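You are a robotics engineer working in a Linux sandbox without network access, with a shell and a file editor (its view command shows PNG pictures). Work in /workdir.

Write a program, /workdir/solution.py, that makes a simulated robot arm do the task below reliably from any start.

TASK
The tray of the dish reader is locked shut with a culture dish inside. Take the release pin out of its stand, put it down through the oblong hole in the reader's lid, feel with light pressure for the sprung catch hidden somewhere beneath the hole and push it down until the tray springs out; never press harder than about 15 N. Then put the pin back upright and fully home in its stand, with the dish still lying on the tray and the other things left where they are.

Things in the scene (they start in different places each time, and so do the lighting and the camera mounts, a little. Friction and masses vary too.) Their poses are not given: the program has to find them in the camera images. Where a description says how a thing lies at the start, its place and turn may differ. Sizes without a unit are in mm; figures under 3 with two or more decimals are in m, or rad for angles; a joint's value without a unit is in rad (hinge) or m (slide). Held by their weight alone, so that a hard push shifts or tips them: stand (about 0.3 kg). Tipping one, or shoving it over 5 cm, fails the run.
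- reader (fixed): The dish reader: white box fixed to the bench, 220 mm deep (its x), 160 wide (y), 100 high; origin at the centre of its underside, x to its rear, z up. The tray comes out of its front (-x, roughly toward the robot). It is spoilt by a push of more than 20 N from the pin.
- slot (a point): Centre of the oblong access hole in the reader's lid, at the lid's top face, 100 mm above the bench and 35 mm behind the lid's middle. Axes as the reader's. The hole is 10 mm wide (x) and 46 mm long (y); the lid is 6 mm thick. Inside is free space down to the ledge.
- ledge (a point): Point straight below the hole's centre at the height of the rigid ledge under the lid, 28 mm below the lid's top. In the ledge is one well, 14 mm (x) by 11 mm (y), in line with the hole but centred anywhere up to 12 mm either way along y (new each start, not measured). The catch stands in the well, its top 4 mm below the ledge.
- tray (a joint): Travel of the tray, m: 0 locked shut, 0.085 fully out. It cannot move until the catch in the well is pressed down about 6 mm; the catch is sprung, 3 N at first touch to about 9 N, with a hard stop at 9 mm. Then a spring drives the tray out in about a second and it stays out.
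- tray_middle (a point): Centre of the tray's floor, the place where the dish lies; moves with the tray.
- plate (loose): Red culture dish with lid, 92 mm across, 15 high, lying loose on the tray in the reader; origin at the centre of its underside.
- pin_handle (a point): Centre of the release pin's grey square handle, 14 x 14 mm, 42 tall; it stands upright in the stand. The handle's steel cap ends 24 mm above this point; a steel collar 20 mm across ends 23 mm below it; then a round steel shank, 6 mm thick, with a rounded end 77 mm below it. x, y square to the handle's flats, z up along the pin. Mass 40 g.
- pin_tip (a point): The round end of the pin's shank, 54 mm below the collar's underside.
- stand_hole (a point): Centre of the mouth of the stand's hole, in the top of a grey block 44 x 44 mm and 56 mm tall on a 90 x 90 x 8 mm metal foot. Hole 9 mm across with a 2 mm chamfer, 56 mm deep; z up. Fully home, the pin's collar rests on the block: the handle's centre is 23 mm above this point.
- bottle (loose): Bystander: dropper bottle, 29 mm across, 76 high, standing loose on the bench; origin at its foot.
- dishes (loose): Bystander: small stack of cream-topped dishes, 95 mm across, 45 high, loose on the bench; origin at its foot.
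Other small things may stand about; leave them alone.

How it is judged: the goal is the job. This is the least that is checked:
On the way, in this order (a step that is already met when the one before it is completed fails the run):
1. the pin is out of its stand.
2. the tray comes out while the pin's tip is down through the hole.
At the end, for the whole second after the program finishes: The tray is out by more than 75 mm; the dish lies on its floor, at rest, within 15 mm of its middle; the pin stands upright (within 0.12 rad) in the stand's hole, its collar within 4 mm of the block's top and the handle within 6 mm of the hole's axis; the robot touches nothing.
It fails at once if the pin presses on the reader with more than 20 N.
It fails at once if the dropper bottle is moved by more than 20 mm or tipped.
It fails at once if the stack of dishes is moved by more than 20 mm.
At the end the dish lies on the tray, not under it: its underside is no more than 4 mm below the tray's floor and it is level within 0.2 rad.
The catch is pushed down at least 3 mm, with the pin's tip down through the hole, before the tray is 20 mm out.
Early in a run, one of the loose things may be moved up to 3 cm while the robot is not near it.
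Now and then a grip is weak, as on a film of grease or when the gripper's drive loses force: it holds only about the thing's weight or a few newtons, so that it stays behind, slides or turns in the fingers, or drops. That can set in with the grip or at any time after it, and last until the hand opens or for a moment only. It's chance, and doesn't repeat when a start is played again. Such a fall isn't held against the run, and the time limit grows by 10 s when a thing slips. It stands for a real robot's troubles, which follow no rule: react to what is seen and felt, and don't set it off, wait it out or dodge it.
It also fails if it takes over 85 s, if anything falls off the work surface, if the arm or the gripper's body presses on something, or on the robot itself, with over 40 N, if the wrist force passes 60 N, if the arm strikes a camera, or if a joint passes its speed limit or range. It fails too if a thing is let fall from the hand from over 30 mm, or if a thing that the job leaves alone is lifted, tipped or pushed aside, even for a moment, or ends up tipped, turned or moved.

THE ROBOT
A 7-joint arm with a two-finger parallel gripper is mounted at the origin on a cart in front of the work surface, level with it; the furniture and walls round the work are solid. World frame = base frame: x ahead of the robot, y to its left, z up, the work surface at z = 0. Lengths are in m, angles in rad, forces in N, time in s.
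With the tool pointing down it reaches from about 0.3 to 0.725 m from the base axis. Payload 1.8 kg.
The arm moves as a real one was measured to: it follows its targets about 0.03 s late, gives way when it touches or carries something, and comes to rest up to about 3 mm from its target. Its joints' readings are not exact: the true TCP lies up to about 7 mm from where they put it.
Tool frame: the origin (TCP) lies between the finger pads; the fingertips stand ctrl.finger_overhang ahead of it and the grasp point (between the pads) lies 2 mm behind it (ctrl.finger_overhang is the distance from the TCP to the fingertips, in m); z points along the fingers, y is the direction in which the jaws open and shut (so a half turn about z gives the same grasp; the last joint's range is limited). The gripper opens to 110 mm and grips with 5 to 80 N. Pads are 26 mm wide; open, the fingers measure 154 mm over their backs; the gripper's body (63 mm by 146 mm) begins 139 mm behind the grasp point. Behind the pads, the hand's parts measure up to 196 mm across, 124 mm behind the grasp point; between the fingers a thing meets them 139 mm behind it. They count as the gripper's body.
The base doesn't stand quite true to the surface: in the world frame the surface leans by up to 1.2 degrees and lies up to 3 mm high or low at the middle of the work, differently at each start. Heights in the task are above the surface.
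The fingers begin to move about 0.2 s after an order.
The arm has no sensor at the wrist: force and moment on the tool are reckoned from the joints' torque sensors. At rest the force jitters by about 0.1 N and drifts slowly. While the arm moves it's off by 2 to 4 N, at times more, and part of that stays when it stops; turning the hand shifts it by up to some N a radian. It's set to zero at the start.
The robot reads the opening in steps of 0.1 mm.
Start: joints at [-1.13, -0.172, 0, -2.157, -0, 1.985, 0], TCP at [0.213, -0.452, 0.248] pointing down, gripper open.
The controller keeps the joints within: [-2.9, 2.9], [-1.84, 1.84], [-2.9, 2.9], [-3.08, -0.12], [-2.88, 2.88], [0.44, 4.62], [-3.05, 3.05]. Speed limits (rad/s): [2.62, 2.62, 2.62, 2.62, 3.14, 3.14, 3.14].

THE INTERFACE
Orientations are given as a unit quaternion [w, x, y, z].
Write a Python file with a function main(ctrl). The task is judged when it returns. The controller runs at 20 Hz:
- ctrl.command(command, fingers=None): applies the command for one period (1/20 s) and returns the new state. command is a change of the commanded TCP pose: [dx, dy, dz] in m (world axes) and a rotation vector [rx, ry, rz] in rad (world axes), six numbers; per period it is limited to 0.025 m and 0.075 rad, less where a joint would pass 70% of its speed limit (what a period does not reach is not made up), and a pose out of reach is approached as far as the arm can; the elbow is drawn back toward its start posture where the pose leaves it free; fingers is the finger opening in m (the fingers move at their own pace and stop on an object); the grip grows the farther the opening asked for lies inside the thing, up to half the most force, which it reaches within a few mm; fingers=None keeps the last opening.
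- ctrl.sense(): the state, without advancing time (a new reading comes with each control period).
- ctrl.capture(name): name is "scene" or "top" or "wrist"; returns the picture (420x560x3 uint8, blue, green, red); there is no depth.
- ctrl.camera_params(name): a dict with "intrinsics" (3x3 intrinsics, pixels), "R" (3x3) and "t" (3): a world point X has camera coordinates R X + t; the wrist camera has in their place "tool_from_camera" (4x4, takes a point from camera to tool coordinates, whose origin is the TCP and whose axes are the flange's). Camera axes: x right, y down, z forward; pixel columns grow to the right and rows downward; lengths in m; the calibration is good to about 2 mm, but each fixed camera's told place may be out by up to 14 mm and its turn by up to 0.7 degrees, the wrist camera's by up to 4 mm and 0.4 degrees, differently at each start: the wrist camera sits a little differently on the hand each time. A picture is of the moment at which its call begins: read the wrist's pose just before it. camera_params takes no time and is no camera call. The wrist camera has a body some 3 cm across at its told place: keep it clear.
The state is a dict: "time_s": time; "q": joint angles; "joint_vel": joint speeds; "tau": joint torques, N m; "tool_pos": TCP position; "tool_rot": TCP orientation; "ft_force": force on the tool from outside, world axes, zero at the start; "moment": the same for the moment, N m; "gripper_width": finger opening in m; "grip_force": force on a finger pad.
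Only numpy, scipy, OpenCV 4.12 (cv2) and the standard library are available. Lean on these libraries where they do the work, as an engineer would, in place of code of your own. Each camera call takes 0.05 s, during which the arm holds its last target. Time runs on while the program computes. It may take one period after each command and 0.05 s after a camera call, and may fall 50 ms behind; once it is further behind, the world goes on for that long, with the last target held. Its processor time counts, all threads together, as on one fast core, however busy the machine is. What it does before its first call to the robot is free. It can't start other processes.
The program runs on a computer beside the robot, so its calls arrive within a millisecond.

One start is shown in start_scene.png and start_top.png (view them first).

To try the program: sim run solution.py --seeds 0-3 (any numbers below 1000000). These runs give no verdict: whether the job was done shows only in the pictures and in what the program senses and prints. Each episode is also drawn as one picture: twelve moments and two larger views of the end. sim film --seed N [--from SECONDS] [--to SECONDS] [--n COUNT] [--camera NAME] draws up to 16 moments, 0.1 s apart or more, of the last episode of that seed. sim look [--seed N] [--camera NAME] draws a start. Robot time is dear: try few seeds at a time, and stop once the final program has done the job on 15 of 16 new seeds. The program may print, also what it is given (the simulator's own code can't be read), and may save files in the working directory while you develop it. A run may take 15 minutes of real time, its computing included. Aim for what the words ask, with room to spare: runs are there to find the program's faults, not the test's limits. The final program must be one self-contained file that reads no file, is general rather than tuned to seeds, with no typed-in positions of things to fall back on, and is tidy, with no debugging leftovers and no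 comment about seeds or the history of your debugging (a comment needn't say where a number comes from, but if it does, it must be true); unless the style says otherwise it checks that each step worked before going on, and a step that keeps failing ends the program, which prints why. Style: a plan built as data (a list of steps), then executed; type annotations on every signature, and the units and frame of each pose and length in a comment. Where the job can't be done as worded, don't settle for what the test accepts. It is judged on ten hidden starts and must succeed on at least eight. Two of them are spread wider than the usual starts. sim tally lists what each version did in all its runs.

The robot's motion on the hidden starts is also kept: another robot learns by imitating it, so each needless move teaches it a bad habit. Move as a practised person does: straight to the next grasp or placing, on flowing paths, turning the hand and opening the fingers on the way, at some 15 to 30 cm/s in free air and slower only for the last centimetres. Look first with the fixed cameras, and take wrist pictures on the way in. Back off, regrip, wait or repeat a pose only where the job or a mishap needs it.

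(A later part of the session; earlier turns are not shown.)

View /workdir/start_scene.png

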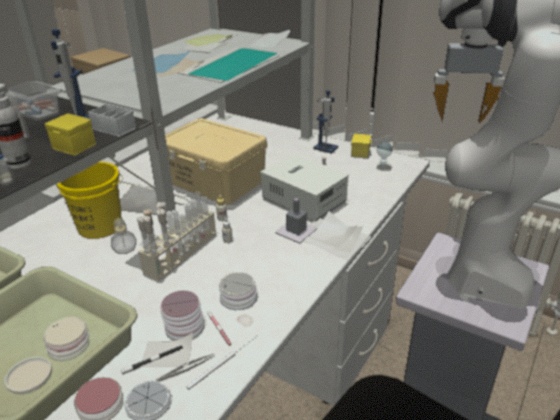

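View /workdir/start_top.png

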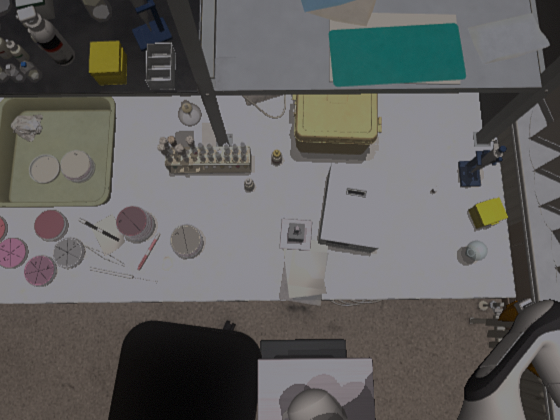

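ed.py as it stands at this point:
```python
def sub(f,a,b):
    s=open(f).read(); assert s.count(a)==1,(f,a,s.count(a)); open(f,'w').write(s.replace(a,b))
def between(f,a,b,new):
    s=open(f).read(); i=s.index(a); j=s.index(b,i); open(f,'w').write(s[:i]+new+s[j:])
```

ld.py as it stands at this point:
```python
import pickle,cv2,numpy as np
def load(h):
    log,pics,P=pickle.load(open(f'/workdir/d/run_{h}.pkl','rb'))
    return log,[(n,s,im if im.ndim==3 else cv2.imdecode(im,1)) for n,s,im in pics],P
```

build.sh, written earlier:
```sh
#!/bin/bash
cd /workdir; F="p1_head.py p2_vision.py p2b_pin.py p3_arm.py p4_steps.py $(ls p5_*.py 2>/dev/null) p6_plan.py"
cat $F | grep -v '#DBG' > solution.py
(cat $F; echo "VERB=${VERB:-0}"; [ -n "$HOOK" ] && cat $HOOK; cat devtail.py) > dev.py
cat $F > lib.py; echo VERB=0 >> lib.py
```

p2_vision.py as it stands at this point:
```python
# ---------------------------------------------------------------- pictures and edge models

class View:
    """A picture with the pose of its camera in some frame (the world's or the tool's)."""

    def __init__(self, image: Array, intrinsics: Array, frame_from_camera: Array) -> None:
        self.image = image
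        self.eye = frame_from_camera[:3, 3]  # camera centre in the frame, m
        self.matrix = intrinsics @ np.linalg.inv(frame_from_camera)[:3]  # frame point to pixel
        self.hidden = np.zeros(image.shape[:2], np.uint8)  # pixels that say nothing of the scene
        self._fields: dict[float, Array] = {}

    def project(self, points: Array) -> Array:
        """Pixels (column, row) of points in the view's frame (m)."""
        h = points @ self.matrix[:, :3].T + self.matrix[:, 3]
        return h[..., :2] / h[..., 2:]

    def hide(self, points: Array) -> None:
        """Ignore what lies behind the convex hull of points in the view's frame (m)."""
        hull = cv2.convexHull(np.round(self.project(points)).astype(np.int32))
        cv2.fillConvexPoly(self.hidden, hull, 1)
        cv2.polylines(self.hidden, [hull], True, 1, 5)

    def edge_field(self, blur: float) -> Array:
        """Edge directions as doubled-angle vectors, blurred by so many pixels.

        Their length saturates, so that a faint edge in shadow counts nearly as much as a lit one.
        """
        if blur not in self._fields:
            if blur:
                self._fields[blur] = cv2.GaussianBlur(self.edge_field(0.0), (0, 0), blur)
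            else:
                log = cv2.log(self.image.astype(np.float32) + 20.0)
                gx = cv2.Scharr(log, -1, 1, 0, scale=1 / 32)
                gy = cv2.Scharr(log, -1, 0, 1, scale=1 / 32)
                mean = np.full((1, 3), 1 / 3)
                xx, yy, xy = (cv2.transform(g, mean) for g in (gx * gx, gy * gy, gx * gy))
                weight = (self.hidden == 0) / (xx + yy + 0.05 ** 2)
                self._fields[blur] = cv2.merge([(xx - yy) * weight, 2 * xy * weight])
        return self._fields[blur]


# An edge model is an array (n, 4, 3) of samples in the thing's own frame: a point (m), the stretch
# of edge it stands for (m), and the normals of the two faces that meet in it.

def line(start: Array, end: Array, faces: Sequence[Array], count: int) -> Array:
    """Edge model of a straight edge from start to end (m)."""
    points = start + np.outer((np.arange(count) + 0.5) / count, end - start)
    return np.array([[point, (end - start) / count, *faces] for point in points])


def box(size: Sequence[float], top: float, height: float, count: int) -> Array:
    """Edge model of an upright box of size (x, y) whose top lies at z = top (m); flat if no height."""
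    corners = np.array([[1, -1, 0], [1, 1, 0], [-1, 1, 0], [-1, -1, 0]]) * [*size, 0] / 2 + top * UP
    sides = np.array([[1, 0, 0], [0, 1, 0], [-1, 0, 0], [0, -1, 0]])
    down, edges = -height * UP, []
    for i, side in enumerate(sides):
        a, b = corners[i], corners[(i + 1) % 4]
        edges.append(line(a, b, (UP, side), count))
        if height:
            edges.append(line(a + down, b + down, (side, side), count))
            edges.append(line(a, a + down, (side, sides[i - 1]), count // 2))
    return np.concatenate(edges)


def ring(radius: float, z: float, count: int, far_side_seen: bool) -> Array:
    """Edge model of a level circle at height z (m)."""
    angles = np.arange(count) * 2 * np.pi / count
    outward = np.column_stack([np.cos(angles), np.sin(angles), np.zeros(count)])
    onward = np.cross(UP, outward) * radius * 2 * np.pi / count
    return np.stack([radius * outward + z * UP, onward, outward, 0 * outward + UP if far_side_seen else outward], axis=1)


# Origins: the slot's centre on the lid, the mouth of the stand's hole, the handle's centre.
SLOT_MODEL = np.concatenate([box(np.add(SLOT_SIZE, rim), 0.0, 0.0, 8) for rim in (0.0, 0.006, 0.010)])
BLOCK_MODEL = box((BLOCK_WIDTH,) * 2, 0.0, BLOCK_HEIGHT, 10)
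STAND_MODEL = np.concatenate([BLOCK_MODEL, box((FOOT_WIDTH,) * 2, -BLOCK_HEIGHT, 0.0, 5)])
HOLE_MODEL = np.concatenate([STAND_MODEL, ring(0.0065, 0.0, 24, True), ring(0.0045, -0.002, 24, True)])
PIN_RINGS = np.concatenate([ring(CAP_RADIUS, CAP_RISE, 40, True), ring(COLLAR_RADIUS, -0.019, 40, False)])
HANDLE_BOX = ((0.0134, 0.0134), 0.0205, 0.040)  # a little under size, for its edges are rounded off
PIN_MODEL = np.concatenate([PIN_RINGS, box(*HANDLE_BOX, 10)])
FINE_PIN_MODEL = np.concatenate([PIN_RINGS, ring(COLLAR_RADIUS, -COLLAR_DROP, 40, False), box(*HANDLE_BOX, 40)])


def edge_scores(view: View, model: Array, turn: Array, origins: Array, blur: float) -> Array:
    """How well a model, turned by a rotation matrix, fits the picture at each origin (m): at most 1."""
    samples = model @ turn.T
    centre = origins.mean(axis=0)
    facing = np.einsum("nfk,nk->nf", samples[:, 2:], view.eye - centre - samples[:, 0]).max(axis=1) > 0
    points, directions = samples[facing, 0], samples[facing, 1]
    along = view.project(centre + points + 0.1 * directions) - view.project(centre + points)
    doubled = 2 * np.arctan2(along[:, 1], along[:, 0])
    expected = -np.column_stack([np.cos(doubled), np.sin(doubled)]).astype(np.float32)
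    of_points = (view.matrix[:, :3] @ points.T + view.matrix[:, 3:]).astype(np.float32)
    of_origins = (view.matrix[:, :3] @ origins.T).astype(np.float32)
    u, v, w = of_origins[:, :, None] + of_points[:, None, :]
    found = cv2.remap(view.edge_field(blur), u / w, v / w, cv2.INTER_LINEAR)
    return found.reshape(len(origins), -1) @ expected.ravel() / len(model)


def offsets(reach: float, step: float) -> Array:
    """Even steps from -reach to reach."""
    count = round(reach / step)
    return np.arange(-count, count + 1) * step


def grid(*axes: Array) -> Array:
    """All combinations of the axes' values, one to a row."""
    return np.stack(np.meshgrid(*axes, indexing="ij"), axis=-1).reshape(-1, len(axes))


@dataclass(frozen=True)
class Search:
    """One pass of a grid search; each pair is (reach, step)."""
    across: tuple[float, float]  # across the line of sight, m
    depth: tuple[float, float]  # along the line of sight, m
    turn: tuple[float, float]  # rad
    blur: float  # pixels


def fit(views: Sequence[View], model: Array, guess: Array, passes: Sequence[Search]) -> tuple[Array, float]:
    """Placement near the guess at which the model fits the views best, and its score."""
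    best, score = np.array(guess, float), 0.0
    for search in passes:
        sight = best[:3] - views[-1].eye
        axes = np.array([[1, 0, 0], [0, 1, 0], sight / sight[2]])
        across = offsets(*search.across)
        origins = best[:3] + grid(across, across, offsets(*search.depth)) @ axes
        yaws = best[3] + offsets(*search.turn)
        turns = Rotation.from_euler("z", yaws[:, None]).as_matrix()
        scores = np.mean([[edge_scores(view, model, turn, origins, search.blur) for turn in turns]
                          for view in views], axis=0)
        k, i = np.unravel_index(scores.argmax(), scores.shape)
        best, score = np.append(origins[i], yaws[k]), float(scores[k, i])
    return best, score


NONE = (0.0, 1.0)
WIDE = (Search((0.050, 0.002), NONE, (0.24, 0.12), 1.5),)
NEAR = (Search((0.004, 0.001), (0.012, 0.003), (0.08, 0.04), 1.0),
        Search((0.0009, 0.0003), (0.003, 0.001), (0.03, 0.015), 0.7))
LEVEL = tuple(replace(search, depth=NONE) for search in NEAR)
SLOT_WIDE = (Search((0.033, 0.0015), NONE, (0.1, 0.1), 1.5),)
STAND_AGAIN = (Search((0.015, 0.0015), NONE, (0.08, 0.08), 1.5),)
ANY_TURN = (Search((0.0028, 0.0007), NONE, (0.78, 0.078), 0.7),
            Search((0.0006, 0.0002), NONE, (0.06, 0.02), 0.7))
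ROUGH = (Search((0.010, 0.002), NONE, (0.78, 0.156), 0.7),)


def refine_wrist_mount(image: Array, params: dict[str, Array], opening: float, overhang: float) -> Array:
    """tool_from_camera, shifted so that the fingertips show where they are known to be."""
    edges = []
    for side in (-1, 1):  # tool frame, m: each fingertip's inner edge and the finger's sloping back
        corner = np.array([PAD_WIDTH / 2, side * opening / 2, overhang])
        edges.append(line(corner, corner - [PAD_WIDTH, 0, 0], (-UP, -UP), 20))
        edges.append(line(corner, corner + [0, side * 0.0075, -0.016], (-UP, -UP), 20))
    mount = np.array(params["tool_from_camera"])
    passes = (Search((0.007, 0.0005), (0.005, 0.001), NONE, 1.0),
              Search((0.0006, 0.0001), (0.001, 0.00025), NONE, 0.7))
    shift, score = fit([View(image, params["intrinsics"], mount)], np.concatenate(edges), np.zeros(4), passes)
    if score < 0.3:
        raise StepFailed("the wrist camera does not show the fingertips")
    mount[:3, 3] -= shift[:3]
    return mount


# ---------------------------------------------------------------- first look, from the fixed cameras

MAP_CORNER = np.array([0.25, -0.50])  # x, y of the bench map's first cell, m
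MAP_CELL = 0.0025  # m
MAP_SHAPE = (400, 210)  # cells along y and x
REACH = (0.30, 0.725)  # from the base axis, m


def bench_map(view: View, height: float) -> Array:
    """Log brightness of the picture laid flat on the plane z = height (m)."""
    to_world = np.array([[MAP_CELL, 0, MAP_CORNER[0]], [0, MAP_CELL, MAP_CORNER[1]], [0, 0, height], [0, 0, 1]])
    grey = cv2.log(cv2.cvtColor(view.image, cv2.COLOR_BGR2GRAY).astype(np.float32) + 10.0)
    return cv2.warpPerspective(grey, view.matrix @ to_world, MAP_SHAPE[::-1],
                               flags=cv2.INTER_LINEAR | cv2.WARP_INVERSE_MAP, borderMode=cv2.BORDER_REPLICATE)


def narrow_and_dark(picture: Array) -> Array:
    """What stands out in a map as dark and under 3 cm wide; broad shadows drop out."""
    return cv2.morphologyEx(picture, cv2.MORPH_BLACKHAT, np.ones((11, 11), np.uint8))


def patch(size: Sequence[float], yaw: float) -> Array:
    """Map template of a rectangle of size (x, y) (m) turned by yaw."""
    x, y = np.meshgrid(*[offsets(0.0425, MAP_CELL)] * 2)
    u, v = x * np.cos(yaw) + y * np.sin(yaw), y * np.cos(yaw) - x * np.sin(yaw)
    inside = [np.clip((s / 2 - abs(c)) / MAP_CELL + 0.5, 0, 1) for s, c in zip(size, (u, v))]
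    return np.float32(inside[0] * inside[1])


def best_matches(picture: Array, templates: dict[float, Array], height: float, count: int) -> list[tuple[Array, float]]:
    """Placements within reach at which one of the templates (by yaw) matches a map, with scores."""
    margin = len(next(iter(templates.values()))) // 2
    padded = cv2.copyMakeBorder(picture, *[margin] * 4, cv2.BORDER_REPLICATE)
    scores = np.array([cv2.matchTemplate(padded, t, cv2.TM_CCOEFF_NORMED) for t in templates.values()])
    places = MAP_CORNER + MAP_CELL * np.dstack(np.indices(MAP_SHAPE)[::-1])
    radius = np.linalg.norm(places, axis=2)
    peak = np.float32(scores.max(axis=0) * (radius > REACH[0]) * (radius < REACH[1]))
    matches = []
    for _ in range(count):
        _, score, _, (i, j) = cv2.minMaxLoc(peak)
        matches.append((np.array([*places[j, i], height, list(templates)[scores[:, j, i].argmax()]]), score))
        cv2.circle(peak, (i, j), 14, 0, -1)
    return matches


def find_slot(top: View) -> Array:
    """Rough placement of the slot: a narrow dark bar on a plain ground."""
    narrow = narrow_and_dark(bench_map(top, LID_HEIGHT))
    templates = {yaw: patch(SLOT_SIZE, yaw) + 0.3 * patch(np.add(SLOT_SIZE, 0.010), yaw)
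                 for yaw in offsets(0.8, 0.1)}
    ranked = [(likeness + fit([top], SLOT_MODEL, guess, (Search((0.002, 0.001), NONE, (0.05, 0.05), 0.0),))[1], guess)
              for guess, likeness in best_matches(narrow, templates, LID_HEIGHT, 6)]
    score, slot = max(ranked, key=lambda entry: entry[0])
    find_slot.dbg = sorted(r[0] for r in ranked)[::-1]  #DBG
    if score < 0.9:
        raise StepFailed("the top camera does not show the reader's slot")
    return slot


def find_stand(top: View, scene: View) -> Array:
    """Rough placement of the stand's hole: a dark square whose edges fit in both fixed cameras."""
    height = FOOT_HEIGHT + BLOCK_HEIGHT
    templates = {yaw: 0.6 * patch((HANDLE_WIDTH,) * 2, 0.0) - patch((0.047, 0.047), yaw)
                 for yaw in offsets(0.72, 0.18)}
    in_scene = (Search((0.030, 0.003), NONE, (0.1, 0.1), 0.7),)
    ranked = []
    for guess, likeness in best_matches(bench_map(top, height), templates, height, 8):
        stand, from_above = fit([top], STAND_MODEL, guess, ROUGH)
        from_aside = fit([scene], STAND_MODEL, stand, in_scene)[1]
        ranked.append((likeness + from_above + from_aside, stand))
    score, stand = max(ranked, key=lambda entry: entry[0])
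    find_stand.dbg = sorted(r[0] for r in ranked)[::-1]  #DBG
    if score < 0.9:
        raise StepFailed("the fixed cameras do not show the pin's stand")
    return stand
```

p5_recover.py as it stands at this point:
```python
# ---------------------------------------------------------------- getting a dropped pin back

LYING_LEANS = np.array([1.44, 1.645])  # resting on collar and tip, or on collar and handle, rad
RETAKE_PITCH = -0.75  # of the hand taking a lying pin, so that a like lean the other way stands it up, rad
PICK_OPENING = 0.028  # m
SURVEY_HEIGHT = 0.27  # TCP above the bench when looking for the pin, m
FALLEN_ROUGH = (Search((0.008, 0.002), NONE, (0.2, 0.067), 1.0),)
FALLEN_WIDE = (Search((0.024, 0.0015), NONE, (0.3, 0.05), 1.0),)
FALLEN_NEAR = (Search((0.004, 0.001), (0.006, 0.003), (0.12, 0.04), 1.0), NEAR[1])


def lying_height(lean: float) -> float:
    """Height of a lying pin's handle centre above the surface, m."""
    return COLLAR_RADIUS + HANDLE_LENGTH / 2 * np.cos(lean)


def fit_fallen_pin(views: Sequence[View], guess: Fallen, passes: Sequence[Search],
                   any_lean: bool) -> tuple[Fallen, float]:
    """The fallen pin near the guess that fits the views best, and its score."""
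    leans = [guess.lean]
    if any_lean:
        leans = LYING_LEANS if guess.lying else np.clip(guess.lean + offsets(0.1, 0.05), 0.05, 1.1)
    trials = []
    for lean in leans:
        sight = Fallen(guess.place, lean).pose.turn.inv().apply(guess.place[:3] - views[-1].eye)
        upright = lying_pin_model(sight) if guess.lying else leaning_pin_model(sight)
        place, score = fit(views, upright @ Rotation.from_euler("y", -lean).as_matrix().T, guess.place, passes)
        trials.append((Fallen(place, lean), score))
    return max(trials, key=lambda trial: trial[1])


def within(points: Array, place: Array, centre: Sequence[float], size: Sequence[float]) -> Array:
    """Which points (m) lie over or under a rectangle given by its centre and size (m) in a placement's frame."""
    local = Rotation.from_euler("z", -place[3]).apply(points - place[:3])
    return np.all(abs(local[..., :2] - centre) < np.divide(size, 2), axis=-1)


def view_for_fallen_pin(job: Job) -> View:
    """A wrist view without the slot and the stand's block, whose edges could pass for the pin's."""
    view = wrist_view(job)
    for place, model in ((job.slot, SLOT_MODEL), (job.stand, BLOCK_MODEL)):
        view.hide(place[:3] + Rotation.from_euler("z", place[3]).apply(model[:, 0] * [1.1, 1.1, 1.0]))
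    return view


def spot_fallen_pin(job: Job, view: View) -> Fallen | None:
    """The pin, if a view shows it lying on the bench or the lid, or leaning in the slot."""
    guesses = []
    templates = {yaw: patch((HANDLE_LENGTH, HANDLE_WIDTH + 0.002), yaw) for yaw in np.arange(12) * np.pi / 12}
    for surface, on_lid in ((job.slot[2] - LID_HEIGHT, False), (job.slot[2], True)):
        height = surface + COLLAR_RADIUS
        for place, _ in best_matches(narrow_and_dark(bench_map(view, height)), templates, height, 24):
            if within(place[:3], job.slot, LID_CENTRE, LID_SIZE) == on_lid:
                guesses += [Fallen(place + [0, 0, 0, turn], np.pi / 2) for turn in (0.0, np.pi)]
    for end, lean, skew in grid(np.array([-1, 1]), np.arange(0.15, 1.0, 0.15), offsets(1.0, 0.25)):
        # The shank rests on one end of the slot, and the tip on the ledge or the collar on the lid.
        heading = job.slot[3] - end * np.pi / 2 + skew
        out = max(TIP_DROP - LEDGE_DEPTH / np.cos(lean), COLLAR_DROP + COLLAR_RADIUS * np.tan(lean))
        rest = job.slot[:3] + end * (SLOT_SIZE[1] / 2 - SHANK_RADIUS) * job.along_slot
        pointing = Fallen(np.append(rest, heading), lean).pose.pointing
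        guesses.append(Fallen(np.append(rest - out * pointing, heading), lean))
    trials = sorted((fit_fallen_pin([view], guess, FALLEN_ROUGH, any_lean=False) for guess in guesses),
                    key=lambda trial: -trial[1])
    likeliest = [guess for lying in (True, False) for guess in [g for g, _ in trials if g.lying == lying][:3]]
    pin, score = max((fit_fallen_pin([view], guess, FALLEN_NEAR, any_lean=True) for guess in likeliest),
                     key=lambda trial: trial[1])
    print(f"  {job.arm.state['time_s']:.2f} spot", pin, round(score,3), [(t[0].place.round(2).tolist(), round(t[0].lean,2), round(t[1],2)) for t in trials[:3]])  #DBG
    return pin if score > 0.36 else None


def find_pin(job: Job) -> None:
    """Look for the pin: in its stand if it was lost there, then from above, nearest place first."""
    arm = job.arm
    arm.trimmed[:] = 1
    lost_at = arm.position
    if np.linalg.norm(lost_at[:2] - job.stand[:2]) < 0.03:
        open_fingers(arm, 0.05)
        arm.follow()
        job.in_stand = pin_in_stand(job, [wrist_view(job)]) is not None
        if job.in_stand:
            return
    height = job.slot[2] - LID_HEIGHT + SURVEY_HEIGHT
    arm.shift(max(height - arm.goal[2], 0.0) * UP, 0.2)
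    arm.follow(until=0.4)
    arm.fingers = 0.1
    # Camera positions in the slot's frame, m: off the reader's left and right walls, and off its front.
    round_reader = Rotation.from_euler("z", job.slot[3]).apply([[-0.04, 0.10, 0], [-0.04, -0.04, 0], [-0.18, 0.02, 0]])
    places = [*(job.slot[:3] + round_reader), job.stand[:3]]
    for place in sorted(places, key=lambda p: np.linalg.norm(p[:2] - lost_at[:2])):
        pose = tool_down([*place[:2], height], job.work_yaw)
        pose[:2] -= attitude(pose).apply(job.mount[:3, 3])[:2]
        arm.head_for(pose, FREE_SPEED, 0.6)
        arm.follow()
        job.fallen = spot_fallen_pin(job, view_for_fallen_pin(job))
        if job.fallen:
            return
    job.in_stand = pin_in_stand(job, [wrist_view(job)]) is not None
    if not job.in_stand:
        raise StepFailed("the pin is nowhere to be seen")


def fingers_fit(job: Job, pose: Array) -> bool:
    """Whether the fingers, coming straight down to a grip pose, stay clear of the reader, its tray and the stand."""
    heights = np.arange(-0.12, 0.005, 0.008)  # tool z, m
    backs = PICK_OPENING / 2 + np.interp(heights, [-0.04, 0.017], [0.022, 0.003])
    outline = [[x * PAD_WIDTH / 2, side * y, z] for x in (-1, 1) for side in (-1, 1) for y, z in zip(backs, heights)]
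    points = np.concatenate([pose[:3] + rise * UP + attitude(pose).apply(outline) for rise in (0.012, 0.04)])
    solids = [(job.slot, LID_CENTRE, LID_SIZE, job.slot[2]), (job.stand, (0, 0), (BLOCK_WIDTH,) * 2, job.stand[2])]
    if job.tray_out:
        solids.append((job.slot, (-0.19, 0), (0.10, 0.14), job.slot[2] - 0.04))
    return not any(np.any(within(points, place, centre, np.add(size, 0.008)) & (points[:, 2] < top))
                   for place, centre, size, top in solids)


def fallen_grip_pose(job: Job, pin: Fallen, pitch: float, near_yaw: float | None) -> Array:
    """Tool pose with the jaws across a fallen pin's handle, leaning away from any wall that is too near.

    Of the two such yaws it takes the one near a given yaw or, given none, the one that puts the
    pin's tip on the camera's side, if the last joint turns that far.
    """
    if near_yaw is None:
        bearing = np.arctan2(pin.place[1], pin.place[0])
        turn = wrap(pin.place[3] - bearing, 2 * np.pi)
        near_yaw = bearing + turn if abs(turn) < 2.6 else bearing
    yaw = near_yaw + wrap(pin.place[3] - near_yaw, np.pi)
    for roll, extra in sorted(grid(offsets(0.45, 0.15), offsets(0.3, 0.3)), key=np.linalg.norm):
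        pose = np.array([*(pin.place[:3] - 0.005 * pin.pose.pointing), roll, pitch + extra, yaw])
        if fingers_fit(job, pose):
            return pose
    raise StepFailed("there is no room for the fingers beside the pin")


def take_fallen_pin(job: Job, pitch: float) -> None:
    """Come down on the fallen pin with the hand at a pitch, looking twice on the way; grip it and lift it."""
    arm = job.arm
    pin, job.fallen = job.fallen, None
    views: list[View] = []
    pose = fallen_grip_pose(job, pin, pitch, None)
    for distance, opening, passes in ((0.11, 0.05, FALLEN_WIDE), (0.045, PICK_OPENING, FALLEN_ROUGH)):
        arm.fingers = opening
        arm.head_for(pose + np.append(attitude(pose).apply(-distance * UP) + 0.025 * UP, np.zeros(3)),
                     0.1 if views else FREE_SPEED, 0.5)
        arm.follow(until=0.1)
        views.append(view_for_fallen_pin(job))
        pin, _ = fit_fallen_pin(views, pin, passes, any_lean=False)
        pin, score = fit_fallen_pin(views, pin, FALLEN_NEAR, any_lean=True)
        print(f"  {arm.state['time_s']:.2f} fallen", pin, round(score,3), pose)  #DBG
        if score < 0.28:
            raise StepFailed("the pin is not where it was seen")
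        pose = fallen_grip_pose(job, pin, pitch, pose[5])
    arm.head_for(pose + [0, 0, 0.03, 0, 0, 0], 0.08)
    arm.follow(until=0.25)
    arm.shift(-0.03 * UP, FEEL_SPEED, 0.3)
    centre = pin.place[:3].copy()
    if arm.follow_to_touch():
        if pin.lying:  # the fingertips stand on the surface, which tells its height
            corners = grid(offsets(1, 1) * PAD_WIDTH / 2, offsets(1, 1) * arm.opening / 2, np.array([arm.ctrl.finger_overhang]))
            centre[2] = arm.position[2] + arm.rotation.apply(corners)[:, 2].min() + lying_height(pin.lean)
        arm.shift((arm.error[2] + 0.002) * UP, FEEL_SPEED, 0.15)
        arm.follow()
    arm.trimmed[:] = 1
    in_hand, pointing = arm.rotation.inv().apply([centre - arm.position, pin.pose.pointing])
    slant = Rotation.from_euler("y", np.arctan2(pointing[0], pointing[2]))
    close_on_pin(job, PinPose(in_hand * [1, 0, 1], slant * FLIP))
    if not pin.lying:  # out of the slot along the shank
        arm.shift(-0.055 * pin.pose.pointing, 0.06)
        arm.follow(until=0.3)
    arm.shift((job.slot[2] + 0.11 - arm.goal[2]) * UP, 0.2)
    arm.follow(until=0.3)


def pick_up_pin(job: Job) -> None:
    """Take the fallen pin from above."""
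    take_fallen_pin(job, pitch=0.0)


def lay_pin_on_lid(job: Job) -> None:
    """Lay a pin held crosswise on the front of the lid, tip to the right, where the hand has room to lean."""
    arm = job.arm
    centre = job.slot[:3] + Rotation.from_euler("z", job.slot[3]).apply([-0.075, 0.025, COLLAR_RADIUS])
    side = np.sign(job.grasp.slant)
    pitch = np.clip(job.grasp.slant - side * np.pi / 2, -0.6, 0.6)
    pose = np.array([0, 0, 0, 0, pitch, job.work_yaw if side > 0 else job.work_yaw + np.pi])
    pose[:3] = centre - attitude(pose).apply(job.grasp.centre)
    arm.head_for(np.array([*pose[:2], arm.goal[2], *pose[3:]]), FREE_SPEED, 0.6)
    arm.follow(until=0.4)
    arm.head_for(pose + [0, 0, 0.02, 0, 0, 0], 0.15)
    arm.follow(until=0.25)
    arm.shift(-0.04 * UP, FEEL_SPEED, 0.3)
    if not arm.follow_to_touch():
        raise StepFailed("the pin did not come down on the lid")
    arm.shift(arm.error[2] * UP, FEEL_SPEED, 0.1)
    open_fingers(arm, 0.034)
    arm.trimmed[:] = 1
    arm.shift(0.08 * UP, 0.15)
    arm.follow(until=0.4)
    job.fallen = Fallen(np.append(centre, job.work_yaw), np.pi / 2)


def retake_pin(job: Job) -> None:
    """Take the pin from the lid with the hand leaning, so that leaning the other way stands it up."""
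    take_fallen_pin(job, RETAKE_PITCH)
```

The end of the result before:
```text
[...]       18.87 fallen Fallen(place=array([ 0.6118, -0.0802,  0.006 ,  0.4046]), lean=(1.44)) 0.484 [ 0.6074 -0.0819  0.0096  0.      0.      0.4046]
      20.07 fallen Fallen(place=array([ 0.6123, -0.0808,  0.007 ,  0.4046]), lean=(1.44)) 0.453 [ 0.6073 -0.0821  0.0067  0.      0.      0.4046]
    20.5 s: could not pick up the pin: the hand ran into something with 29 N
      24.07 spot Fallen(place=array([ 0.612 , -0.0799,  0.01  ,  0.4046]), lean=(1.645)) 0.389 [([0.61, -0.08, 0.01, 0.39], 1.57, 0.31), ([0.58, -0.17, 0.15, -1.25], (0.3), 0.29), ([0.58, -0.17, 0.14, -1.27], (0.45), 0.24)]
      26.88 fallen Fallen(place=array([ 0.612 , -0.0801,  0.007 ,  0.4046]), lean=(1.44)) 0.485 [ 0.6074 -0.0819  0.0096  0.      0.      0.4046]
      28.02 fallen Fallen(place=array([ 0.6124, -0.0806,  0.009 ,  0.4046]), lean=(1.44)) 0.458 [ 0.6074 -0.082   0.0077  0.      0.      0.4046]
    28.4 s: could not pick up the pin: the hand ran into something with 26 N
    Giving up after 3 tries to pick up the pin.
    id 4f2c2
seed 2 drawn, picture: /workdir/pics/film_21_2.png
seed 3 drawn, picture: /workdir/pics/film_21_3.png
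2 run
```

```bash
cd /workdir; python3 - <<'E'
from ed import *
sub('p2_vision.py','''        cv2.polylines(self.hidden, [hull], True, 1, 5)
''','''        cv2.polylines(self.hidden, [hull], True, 1, 5)
        self._fields.clear()
''')
sub('p5_recover.py','''def view_for_fallen_pin(job: Job) -> View:
    """A wrist view without the slot and the stand's block, whose edges could pass for the pin's."""
    view = wrist_view(job)
''','''def without_fixtures(job: Job, view: View) -> View:
    """The view with the slot and the stand's block masked, for their edges could pass for the pin's."""
''')
sub('p5_recover.py','''        job.fallen = spot_fallen_pin(job, view_for_fallen_pin(job))
''','''        view = wrist_view(job)
        slot, score = fit([view], SLOT_MODEL, job.slot, SLOT_WIDE + NEAR)
        print('  slot', slot, score)  #DBG
        if score > 0.35:  # the pin may have fallen before the slot was seen from close by
            job.slot = slot
        job.fallen = spot_fallen_pin(job, without_fixtures(job, view))
''')
sub('p5_recover.py','view_for_fallen_pin(job)','without_fixtures(job, wrist_view(job))')
sub('p5_recover.py','[-0.04, 0.10, 0]','[-0.04, 0.08, 0]')
E
HOOK=hook1.py ./build.sh;  sim run dev.py --seeds 3 | sed 's/np.float64//g' | grep -v ' red '; ./build.sh; sim run dev.py --seeds 6-11 > o1.txt; grep -v ' red \| grasp' o1.txt
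```

```text
seed 3: ran (13.85 s, 1.0 s of it while the program computed)
  peaks (forces smoothed over 0.04 s; joint_speed as a share of its limit): {'wrist_N': 3.61, 'joint_speed': 0.29}
  printed:
      survey [ 0.59   -0.2075  0.1     0.    ] [ 0.4885  0.1     0.064  -0.18  ] [1.6281 1.018 ] [1.5242 1.1867]
      2.60 stand [ 0.4881  0.1188  0.057  -0.06  ] 0.375 [0.4757 0.0756 0.1818]
      2.70 pin [ 0.4876  0.1184  0.08   -0.256 ] 0.266
      3.30 stand [ 0.4877  0.1182  0.058  -0.06  ] 0.377 [0.4879 0.1151 0.1323]
      3.40 pin [ 0.4872  0.118   0.081  -0.256 ] 0.254
      4.50 gripped 0.011868 40.560129934733595 [0.2   0.    0.002] -0.01 0.2989189922809601
      4.95 grasp [0.2    0.     0.0036] -0.018 [-1.186   0.     76.9911] 0.318
    6.5 s: could not carry the pin to the slot: the pin has left the fingers
      slot [ 0.5895 -0.1891  0.093   0.06  ] 0.6738325953483582
      8.10 spot Fallen(place=array([ 0.6118, -0.0805,  0.011 ,  0.4146]), lean=(1.645)) 0.544 [([0.61, -0.08, 0.0, 0.39], 1.57, 0.39), ([0.61, -0.08, 0.0, 3.53], 1.57, 0.27), ([0.29, -0.13, 0.0, 3.07], 1.57, 0.2)]
    8.1 s: could not pick up the pin: there is no room for the fingers beside the pin
      slot [ 0.5892 -0.1894  0.093   0.06  ] 0.6895059943199158
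      10.12 spot Fallen(place=array([ 0.6116, -0.0803,  0.007 ,  0.3958]), lean=(1.645)) 0.386 [([0.61, -0.08, 0.0, 0.4], 1.57, 0.31), ([0.61, -0.08, 0.0, 3.47], 1.57, 0.21), ([0.29, -0.12, 0.0, 3.07], 1.57, 0.17)]
    10.1 s: could not pick up the pin: there is no room for the fingers beside the pin
      slot [ 0.589 -0.189  0.095  0.06 ] 0.6866574287414551
      12.15 spot Fallen(place=array([ 0.6116, -0.0805,  0.008 ,  0.4046]), lean=(1.645)) 0.406 [([0.61, -0.08, 0.0, 0.39], 1.57, 0.33), ([0.61, -0.08, 0.0, 3.73], 1.57, 0.21), ([0.29, -0.12, 0.0, 3.07], 1.57, 0.19)]
    12.2 s: could not pick up the pin: there is no room for the fingers beside the pin
    Giving up after 3 tries to pick up the pin.
    id 4f2c2
seed 3 drawn, picture: /workdir/pics/film_22_3.png
1 run
seed 6: ran (19.74 s, 0.14 s of it while the program computed)
  peaks (forces smoothed over 0.04 s; joint_speed as a share of its limit): {'wrist_N': 8.8, 'joint_speed': 0.44}
  printed:
      survey [ 0.62 -0.19  0.1  -0.1 ] [ 0.429  0.11   0.064 -0.54 ] [1.6557 0.9366] [1.5426 1.0826]
      2.55 stand [ 0.4296  0.12    0.065  -0.485 ] 0.523 [0.4188 0.0856 0.1818]
      2.65 pin [ 0.4305  0.1198  0.088  -0.837 ] 0.408
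      3.50 stand [ 0.4295  0.1195  0.066  -0.485 ] 0.484 [0.4305 0.1181 0.1377]
      3.60 pin [ 0.4304  0.1193  0.089  -0.837 ] 0.416
      4.70 gripped 0.011868 39.99701035092585 [1. 0. 0.] 0.0 0.4416656494140625
      6.85 slot [ 0.6207 -0.1781  0.095  -0.075 ] 0.673 [ 0.5902 -0.1556  0.1345]
      7.30 slot [ 0.6207 -0.178   0.097  -0.075 ] 0.455 [ 0.6185 -0.1976  0.1268]
      9.25 touch True 0.026856299419884516 [ 0.3989 -0.0573  2.4837] [-0.6185 -1.5838  5.737 ]
      10.40 found at 2.562865611886596 30.856299419884518
      15.00 stand [ 0.4302  0.1184  0.066  -0.485 ] 0.467 [ 0.7 -1.1  0.   0. ] [0.4291 0.1199 0.0959]
      17.05 seat 0.053830808173195244 [0.812  0.1893 2.5097] [-0.7774 -2.8766  8.3412]
      18.25 pin [ 0.4318  0.1186  0.089  -0.211 ] 0.427
    Done: the tray is out and the pin is back in its stand.
    id ab104
seed 7: ran (19.38 s, 0.13 s of it while the program computed)
  peaks (forces smoothed over 0.04 s; joint_speed as a share of its limit): {'wrist_N': 8.24, 'joint_speed': 0.33}
  printed:
      survey [ 0.625 -0.11   0.1   -0.2  ] [ 0.506  0.135  0.064 -0.18 ] [1.6003 1.0563] [1.6398 1.1414]
      2.75 stand [ 0.5011  0.1423  0.063  -0.245 ] 0.43 [0.4941 0.1126 0.1814]
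      2.85 pin [0.5006 0.1412 0.086  0.165 ] 0.36
      3.45 stand [ 0.5011  0.1422  0.062  -0.275 ] 0.422 [0.502  0.1403 0.1368]
      3.55 pin [0.5006 0.1413 0.085  0.193 ] 0.343
      4.65 gripped 0.011868 44.28987256455912 [-0.2    0.    -0.004] -0.02 0.31840869784355164
      6.50 slot [ 0.6221 -0.1045  0.093  -0.16  ] 0.737 [ 0.5977 -0.0686  0.1345]
      6.95 slot [ 0.622  -0.1045  0.094  -0.16  ] 0.51 [ 0.6207 -0.12    0.1258]
      8.95 touch True 0.02854497827737551 [0.3436 0.1192 2.2951] [-0.2162 -1.3929  5.0651]
      10.35 found at 6.390496706905103 32.54497827737551
      14.60 stand [ 0.5011  0.1419  0.062  -0.235 ] 0.256 [ 0.  -0.3  0.  40. ] [0.5006 0.1425 0.0919]
      16.70 seat 0.05522190831467255 [0.5569 0.2171 2.6164] [-3.5918 -2.3914 15.1603]
      17.90 pin [ 0.5014  0.1407  0.085  -0.099 ] 0.341
    Done: the tray is out and the pin is back in its stand.
    id e7ce2
seed 8: ran (17.94 s, 0.14 s of it while the program computed)
  peaks (forces smoothed over 0.04 s; joint_speed as a share of its limit): {'wrist_N': 8.17, 'joint_speed': 0.51}
  printed:
      survey [ 0.605 -0.095  0.1    0.2  ] [ 0.5005  0.1055  0.064  -0.36  ] [1.5506 0.8482] [1.5019 1.1252]
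      2.65 stand [ 0.5002  0.1218  0.061  -0.32  ] 0.497 [0.4886 0.0836 0.1814]
      2.75 pin [ 0.5007  0.1216  0.084  -0.514 ] 0.359
      3.60 stand [ 0.5001  0.1212  0.062  -0.32  ] 0.47 [0.501  0.1189 0.1332]
      3.70 pin [ 0.5006  0.121   0.085  -0.534 ] 0.404
      4.80 gripped 0.011868 39.99879199779008 [0.2 0.  0. ] 0.0 0.4372822046279907
      6.50 slot [ 0.6053 -0.0802  0.096   0.175 ] 0.658 [ 0.5809 -0.0517  0.135 ]
      6.95 slot [ 0.6049 -0.0805  0.102   0.19  ] 0.401 [ 0.606  -0.1017  0.127 ]
      9.25 touch True 0.03825786337214057 [-0.0116  0.8097  1.5767] [-0.6668  2.6842  5.445 ]
      9.60 found at -10.51496460718233 38.25786337214057
      13.15 stand [ 0.4998  0.1204  0.062  -0.32  ] 0.425 [-0.3 -0.8  0.   0. ] [0.4998 0.1217 0.092 ]
      15.25 seat 0.055098783483102466 [0.5616 0.1039 2.741 ] [-3.3314  1.2377 12.7679]
      16.45 pin [0.5005 0.1206 0.085  0.244 ] 0.439
    Done: the tray is out and the pin is back in its stand.
    id 49a1a
seed 9: ran (18.08 s, 0.23 s of it while the program computed)
  peaks (forces smoothed over 0.04 s; joint_speed as a share of its limit): {'wrist_N': 7.4, 'joint_speed': 0.41}
  printed:
      survey [ 0.65   -0.1775  0.1     0.2   ] [ 0.5775  0.06    0.064  -0.408 ] [1.5898 1.21  ] [1.47   1.1696]
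      2.73 stand [ 0.5715  0.0618  0.061  -0.488 ] 0.474 [0.5631 0.0393 0.181 ]
      2.83 pin [ 0.5722  0.0627  0.084  -0.624 ] 0.271
      3.67 stand [ 0.571   0.0606  0.064  -0.488 ] 0.413 [0.5731 0.0619 0.1352]
      3.77 pin [ 0.5719  0.0613  0.087  -0.702 ] 0.31
      4.88 gripped 0.011868 39.99736915213816 [-1.    0.   -0.01] -0.01 0.36038148403167725
      6.62 slot [ 0.6396 -0.1784  0.096   0.16  ] 0.476 [ 0.6331 -0.1322  0.1345]
      7.08 slot [ 0.6397 -0.1783  0.102   0.175 ] 0.331 [ 0.6474 -0.1895  0.1269]
      9.28 touch True 0.03512008801480408 [0.0703 0.0013 1.7194] [-1.6982 -1.0037  5.7257]
      9.62 found at -11.489480021442516 35.12008801480408
      13.28 stand [ 0.5707  0.0603  0.064  -0.488 ] 0.391 [-0.3 -0.3  0.   0. ] [0.5707 0.0602 0.0939]
      15.38 seat 0.055229840721316995 [0.5527 0.0221 2.6109] [-2.4436 -0.5909  6.9618]
      16.57 pin [0.5723 0.0596 0.087  0.058 ] 0.323
    Done: the tray is out and the pin is back in its stand.
    id 3e659
seed 10: ran (20.34 s, 0.14 s of it while the program computed)
  peaks (forces smoothed over 0.04 s; joint_speed as a share of its limit): {'wrist_N': 7.43, 'joint_speed': 0.35}
  printed:
      survey [ 0.6375 -0.2025  0.1    -0.2   ] [0.4765 0.2395 0.064  0.156 ] [1.6173 1.1465] [1.6352 1.2091]
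      3.05 stand [0.474 0.238 0.067 0.076] 0.535 [0.467  0.2162 0.1811]
      3.15 pin [ 0.4751  0.2378  0.09   -0.178 ] 0.356
      3.75 stand [0.4743 0.2385 0.066  0.076 ] 0.496 [0.4755 0.2384 0.14  ]
      3.85 pin [ 0.4748  0.238   0.089  -0.118 ] 0.335
      4.95 gripped 0.011868 39.992525368288625 [-0.8    0.    -0.008] -0.01 0.35024964809417725
      7.50 slot [ 0.645  -0.2024  0.095  -0.2   ] 0.732 [ 0.617  -0.165   0.1347]
      7.95 slot [ 0.6455 -0.2021  0.093  -0.215 ] 0.504 [ 0.6371 -0.2142  0.1265]
      9.90 touch True 0.02656561625668173 [ 0.4282 -0.0325  2.774 ] [-2.7096  1.4682  6.5162]
      10.55 found at -3.8569779264477306 30.565616256681736
      15.55 stand [0.475  0.2385 0.066  0.076 ] 0.406 [0.7 0.  0.  0. ] [0.4739 0.2387 0.0966]
      17.65 seat 0.05549105791088907 [0.5894 0.3123 2.3467] [-0.8837  0.0573  4.2574]
      18.85 pin [ 0.4757  0.238   0.089  -0.178 ] 0.334
    Done: the tray is out and the pin is back in its stand.
    id 7e612
seed 11: ran (19.17 s, 0.12 s of it while the program computed)
  peaks (forces smoothed over 0.04 s; joint_speed as a share of its limit): {'wrist_N': 7.51, 'joint_speed': 0.36}
  printed:
      survey [ 0.575  -0.1675  0.1    -0.3   ] [0.555  0.0525 0.064  0.18  ] [1.6048 1.0762] [1.3776 0.9355]
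      2.55 stand [0.5745 0.0613 0.055  0.14  ] 0.414 [0.5363 0.0257 0.1825]
      2.65 pin [0.5759 0.0627 0.078  0.276 ] 0.368
      3.35 stand [0.573  0.0583 0.06   0.165 ] 0.376 [0.5711 0.0606 0.1301]
      3.45 pin [0.5728 0.0585 0.083  0.301 ] 0.363
      4.55 gripped 0.011868 40.00028223905247 [-0.4  0.   0. ] 0.0 0.4016779363155365
      6.20 slot [ 0.5926 -0.1634  0.086  -0.285 ] 0.521 [ 0.5715 -0.1178  0.1351]
      6.65 slot [ 0.5919 -0.163   0.095  -0.285 ] 0.372 [ 0.5768 -0.1769  0.1227]
      8.60 touch True 0.027140519923081224 [0.3059 0.3299 2.199 ] [-2.403  -0.0767  5.7561]
      10.30 found at 9.22298601894856 31.14051992308123
      14.40 stand [0.5727 0.0583 0.06   0.165 ] 0.423 [-0.3  0.   0.   0. ] [0.5727 0.0578 0.0903]
      16.50 seat 0.05546492899241963 [0.3754 0.0353 2.3748] [-2.8094 -0.2512 10.6567]
      17.70 pin [ 0.5725  0.0583  0.083  -0.167 ] 0.47
    Done: the tray is out and the pin is back in its stand.
    id 628b3
seed 6 drawn, picture: /workdir/pics/film_28_6.png
seed 7 drawn, picture: /workdir/pics/film_28_7.png
seed 8 drawn, picture: /workdir/pics/film_28_8.png
seed 9 drawn, picture: /workdir/pics/film_28_9.png
seed 10 drawn, picture: /workdir/pics/film_28_10.png
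seed 11 drawn, picture: /workdir/pics/film_28_11.png
6 run
```

```bash
cd /workdir; cat > t8.py <<'E'
from lib import *
import lib
from ld import *
np.set_printoptions(precision=1,suppress=True,linewidth=200)
class C:
    finger_overhang=.017
    def sense(s):return s.s
    def capture(s,n):return s.im
D=[]
for h,sl,ts in (('ab104',[.6207,-.178,.098,-.075],(6.85,7.3)),('e7ce2',[.622,-.1045,.0935,-.16],(6.5,6.95)),('7e612',[.6455,-.2021,.0945,-.2],(7.5,7.95)),('628b3',[.5919,-.163,.096,-.285],(6.2,6.65)),('49a1a',[.605,-.0803,.096,.18],(6.5,6.95)),('3e659',[.6397,-.1783,.099,.17],(6.62,7.08)),('33819',[.6004,-.1927,.091,-.245],(40.73,41.17)),('2863b',[.6339,-.1161,.090,-.125],(6.1,6.55))):
    log,pics,P=load(h);W=P['wrist'];w=[p for p in pics if p[0]=='wrist'];m=refine_wrist_mount(w[0][2],W,w[0][1]['gripper_width'],.017);vs=[]
    for t in ts:
        c=C();_,c.s,c.im=min(w,key=lambda p:abs(p[1]['time_s']+.05-t));job=Job(Arm(c));job.intrinsics=W['intrinsics'];job.mount=m;job.arm.holding=True;job.grasp=PinPose(np.zeros(3),FLIP);vs.append(wrist_view(job))
    D.append((h,np.array(sl),vs))
o=[]
for h,sl,vs in D:
    for v in vs:
        p,_=fit([v],SLOT_MODEL,sl,LEVEL);u0=v.project(p[:3]).round().astype(int)-[22,42]
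        z=cv2.resize(cv2.convertScaleAbs(v.image[u0[1]:u0[1]+84,u0[0]:u0[0]+44],alpha=1.3),None,fx=5,fy=5,interpolation=cv2.INTER_CUBIC)
        for u in v.project(p[:3]+Rotation.from_euler('z',p[3]).apply(SLOT_MODEL[:,0])): cv2.circle(z,tuple(((u-u0+.5)*5).astype(int)),1,(0,0,255),-1)
        o.append(z)
cv2.imwrite('m.png',np.vstack([np.hstack(o[i:i+8]) for i in (0,8)]))
for rims in ((0,.006,.010),(0,.006,.009),(0,.0055,.0095),(0,.005,.009),(.006,.010),(.006,.009),(.0065,.0095),(0.,)):
    M=np.concatenate([box(np.add(SLOT_SIZE, r), 0.0, 0.0, 8) for r in rims]);print(rims)
    for pick in (lambda v:v[:1],lambda v:v[1:],lambda v:v):
        r=[fit(pick(vs),M,sl,NEAR) for h,sl,vs in D];print('  ',np.array([(p[2]-d[1][2])*1e3 for (p,_),d in zip(r,D)]),round(np.mean([s for _,s in r]),3),round(min(s for _,s in r),3))
E
python3 t8.py
```

View /workdir/m.png

```text
(0, 0.006, 0.01)
   [ -2.   1.   0. -12.  -1.  -5.   0.   0.] 0.645 0.477
   [-15. -12. -15. -15. -13.  -7. -15. -14.] 0.262 0.218
   [-1.  1. -1. -1.  5.  1.  1. -1.] 0.432 0.328
(0, 0.006, 0.009)
   [ 1.  2.  3. -8.  4.  1.  3.  5.] 0.651 0.48
   [-12. -15. -15. -15. -11. -15. -15. -10.] 0.267 0.219
   [0. 2. 2. 5. 8. 4. 8. 0.] 0.448 0.343
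(0, 0.0055, 0.0095)
   [ 0.  3.  3. -9.  2. -3.  1.  4.] 0.651 0.476
   [-12. -12. -15. -12. -13. -15. -15. -15.] 0.266 0.22
   [-1.  3.  1.  0.  6.  1.  6.  1.] 0.441 0.331
(0, 0.005, 0.009)
   [ 2.  5.  4. -9.  4. -3.  3.  5.] 0.654 0.471
   [-11. -15. -15. -15. -11. -15. -15. -11.] 0.267 0.219
   [0. 2. 3. 3. 6. 3. 7. 4.] 0.447 0.334
(0.006, 0.01)
   [ -5.  -1.  -3. -15.   1. -15.   1.  -3.] 0.576 0.351
   [-12. -15. -15. -15. -15. -12. -15. -14.] 0.258 0.2
   [ -2.   0.   0. -11.   5. -11.   9.  -2.] 0.394 0.264
(0.006, 0.009)
   [  1.   4.   1. -11.   9. -15.   9.   3.] 0.587 0.362
   [-15.  -7.  -9. -14. -11. -12. -15. -10.] 0.261 0.204
   [  0.   3.  -1. -12.  10. -15.  12.   1.] 0.413 0.278
(0.0065, 0.0095)
   [ -2.  -1.  -2. -15.   6. -15.   9.   0.] 0.579 0.358
   [-15. -15. -15. -15. -13.  -4. -14. -13.] 0.261 0.202
   [ -3.   0.  -2. -14.  11. -14.   9.  -1.] 0.406 0.274
(0.0,)
   [ 1.  3.  6. -8. -5. -6. -1.  6.] 0.829 0.769
   [ -7.  15. -15. -15. -15. -15. -11. -14.] 0.291 0.22
   [ 0.  1.  1. -5. -4. -5. -1.  6.] 0.545 0.503
```

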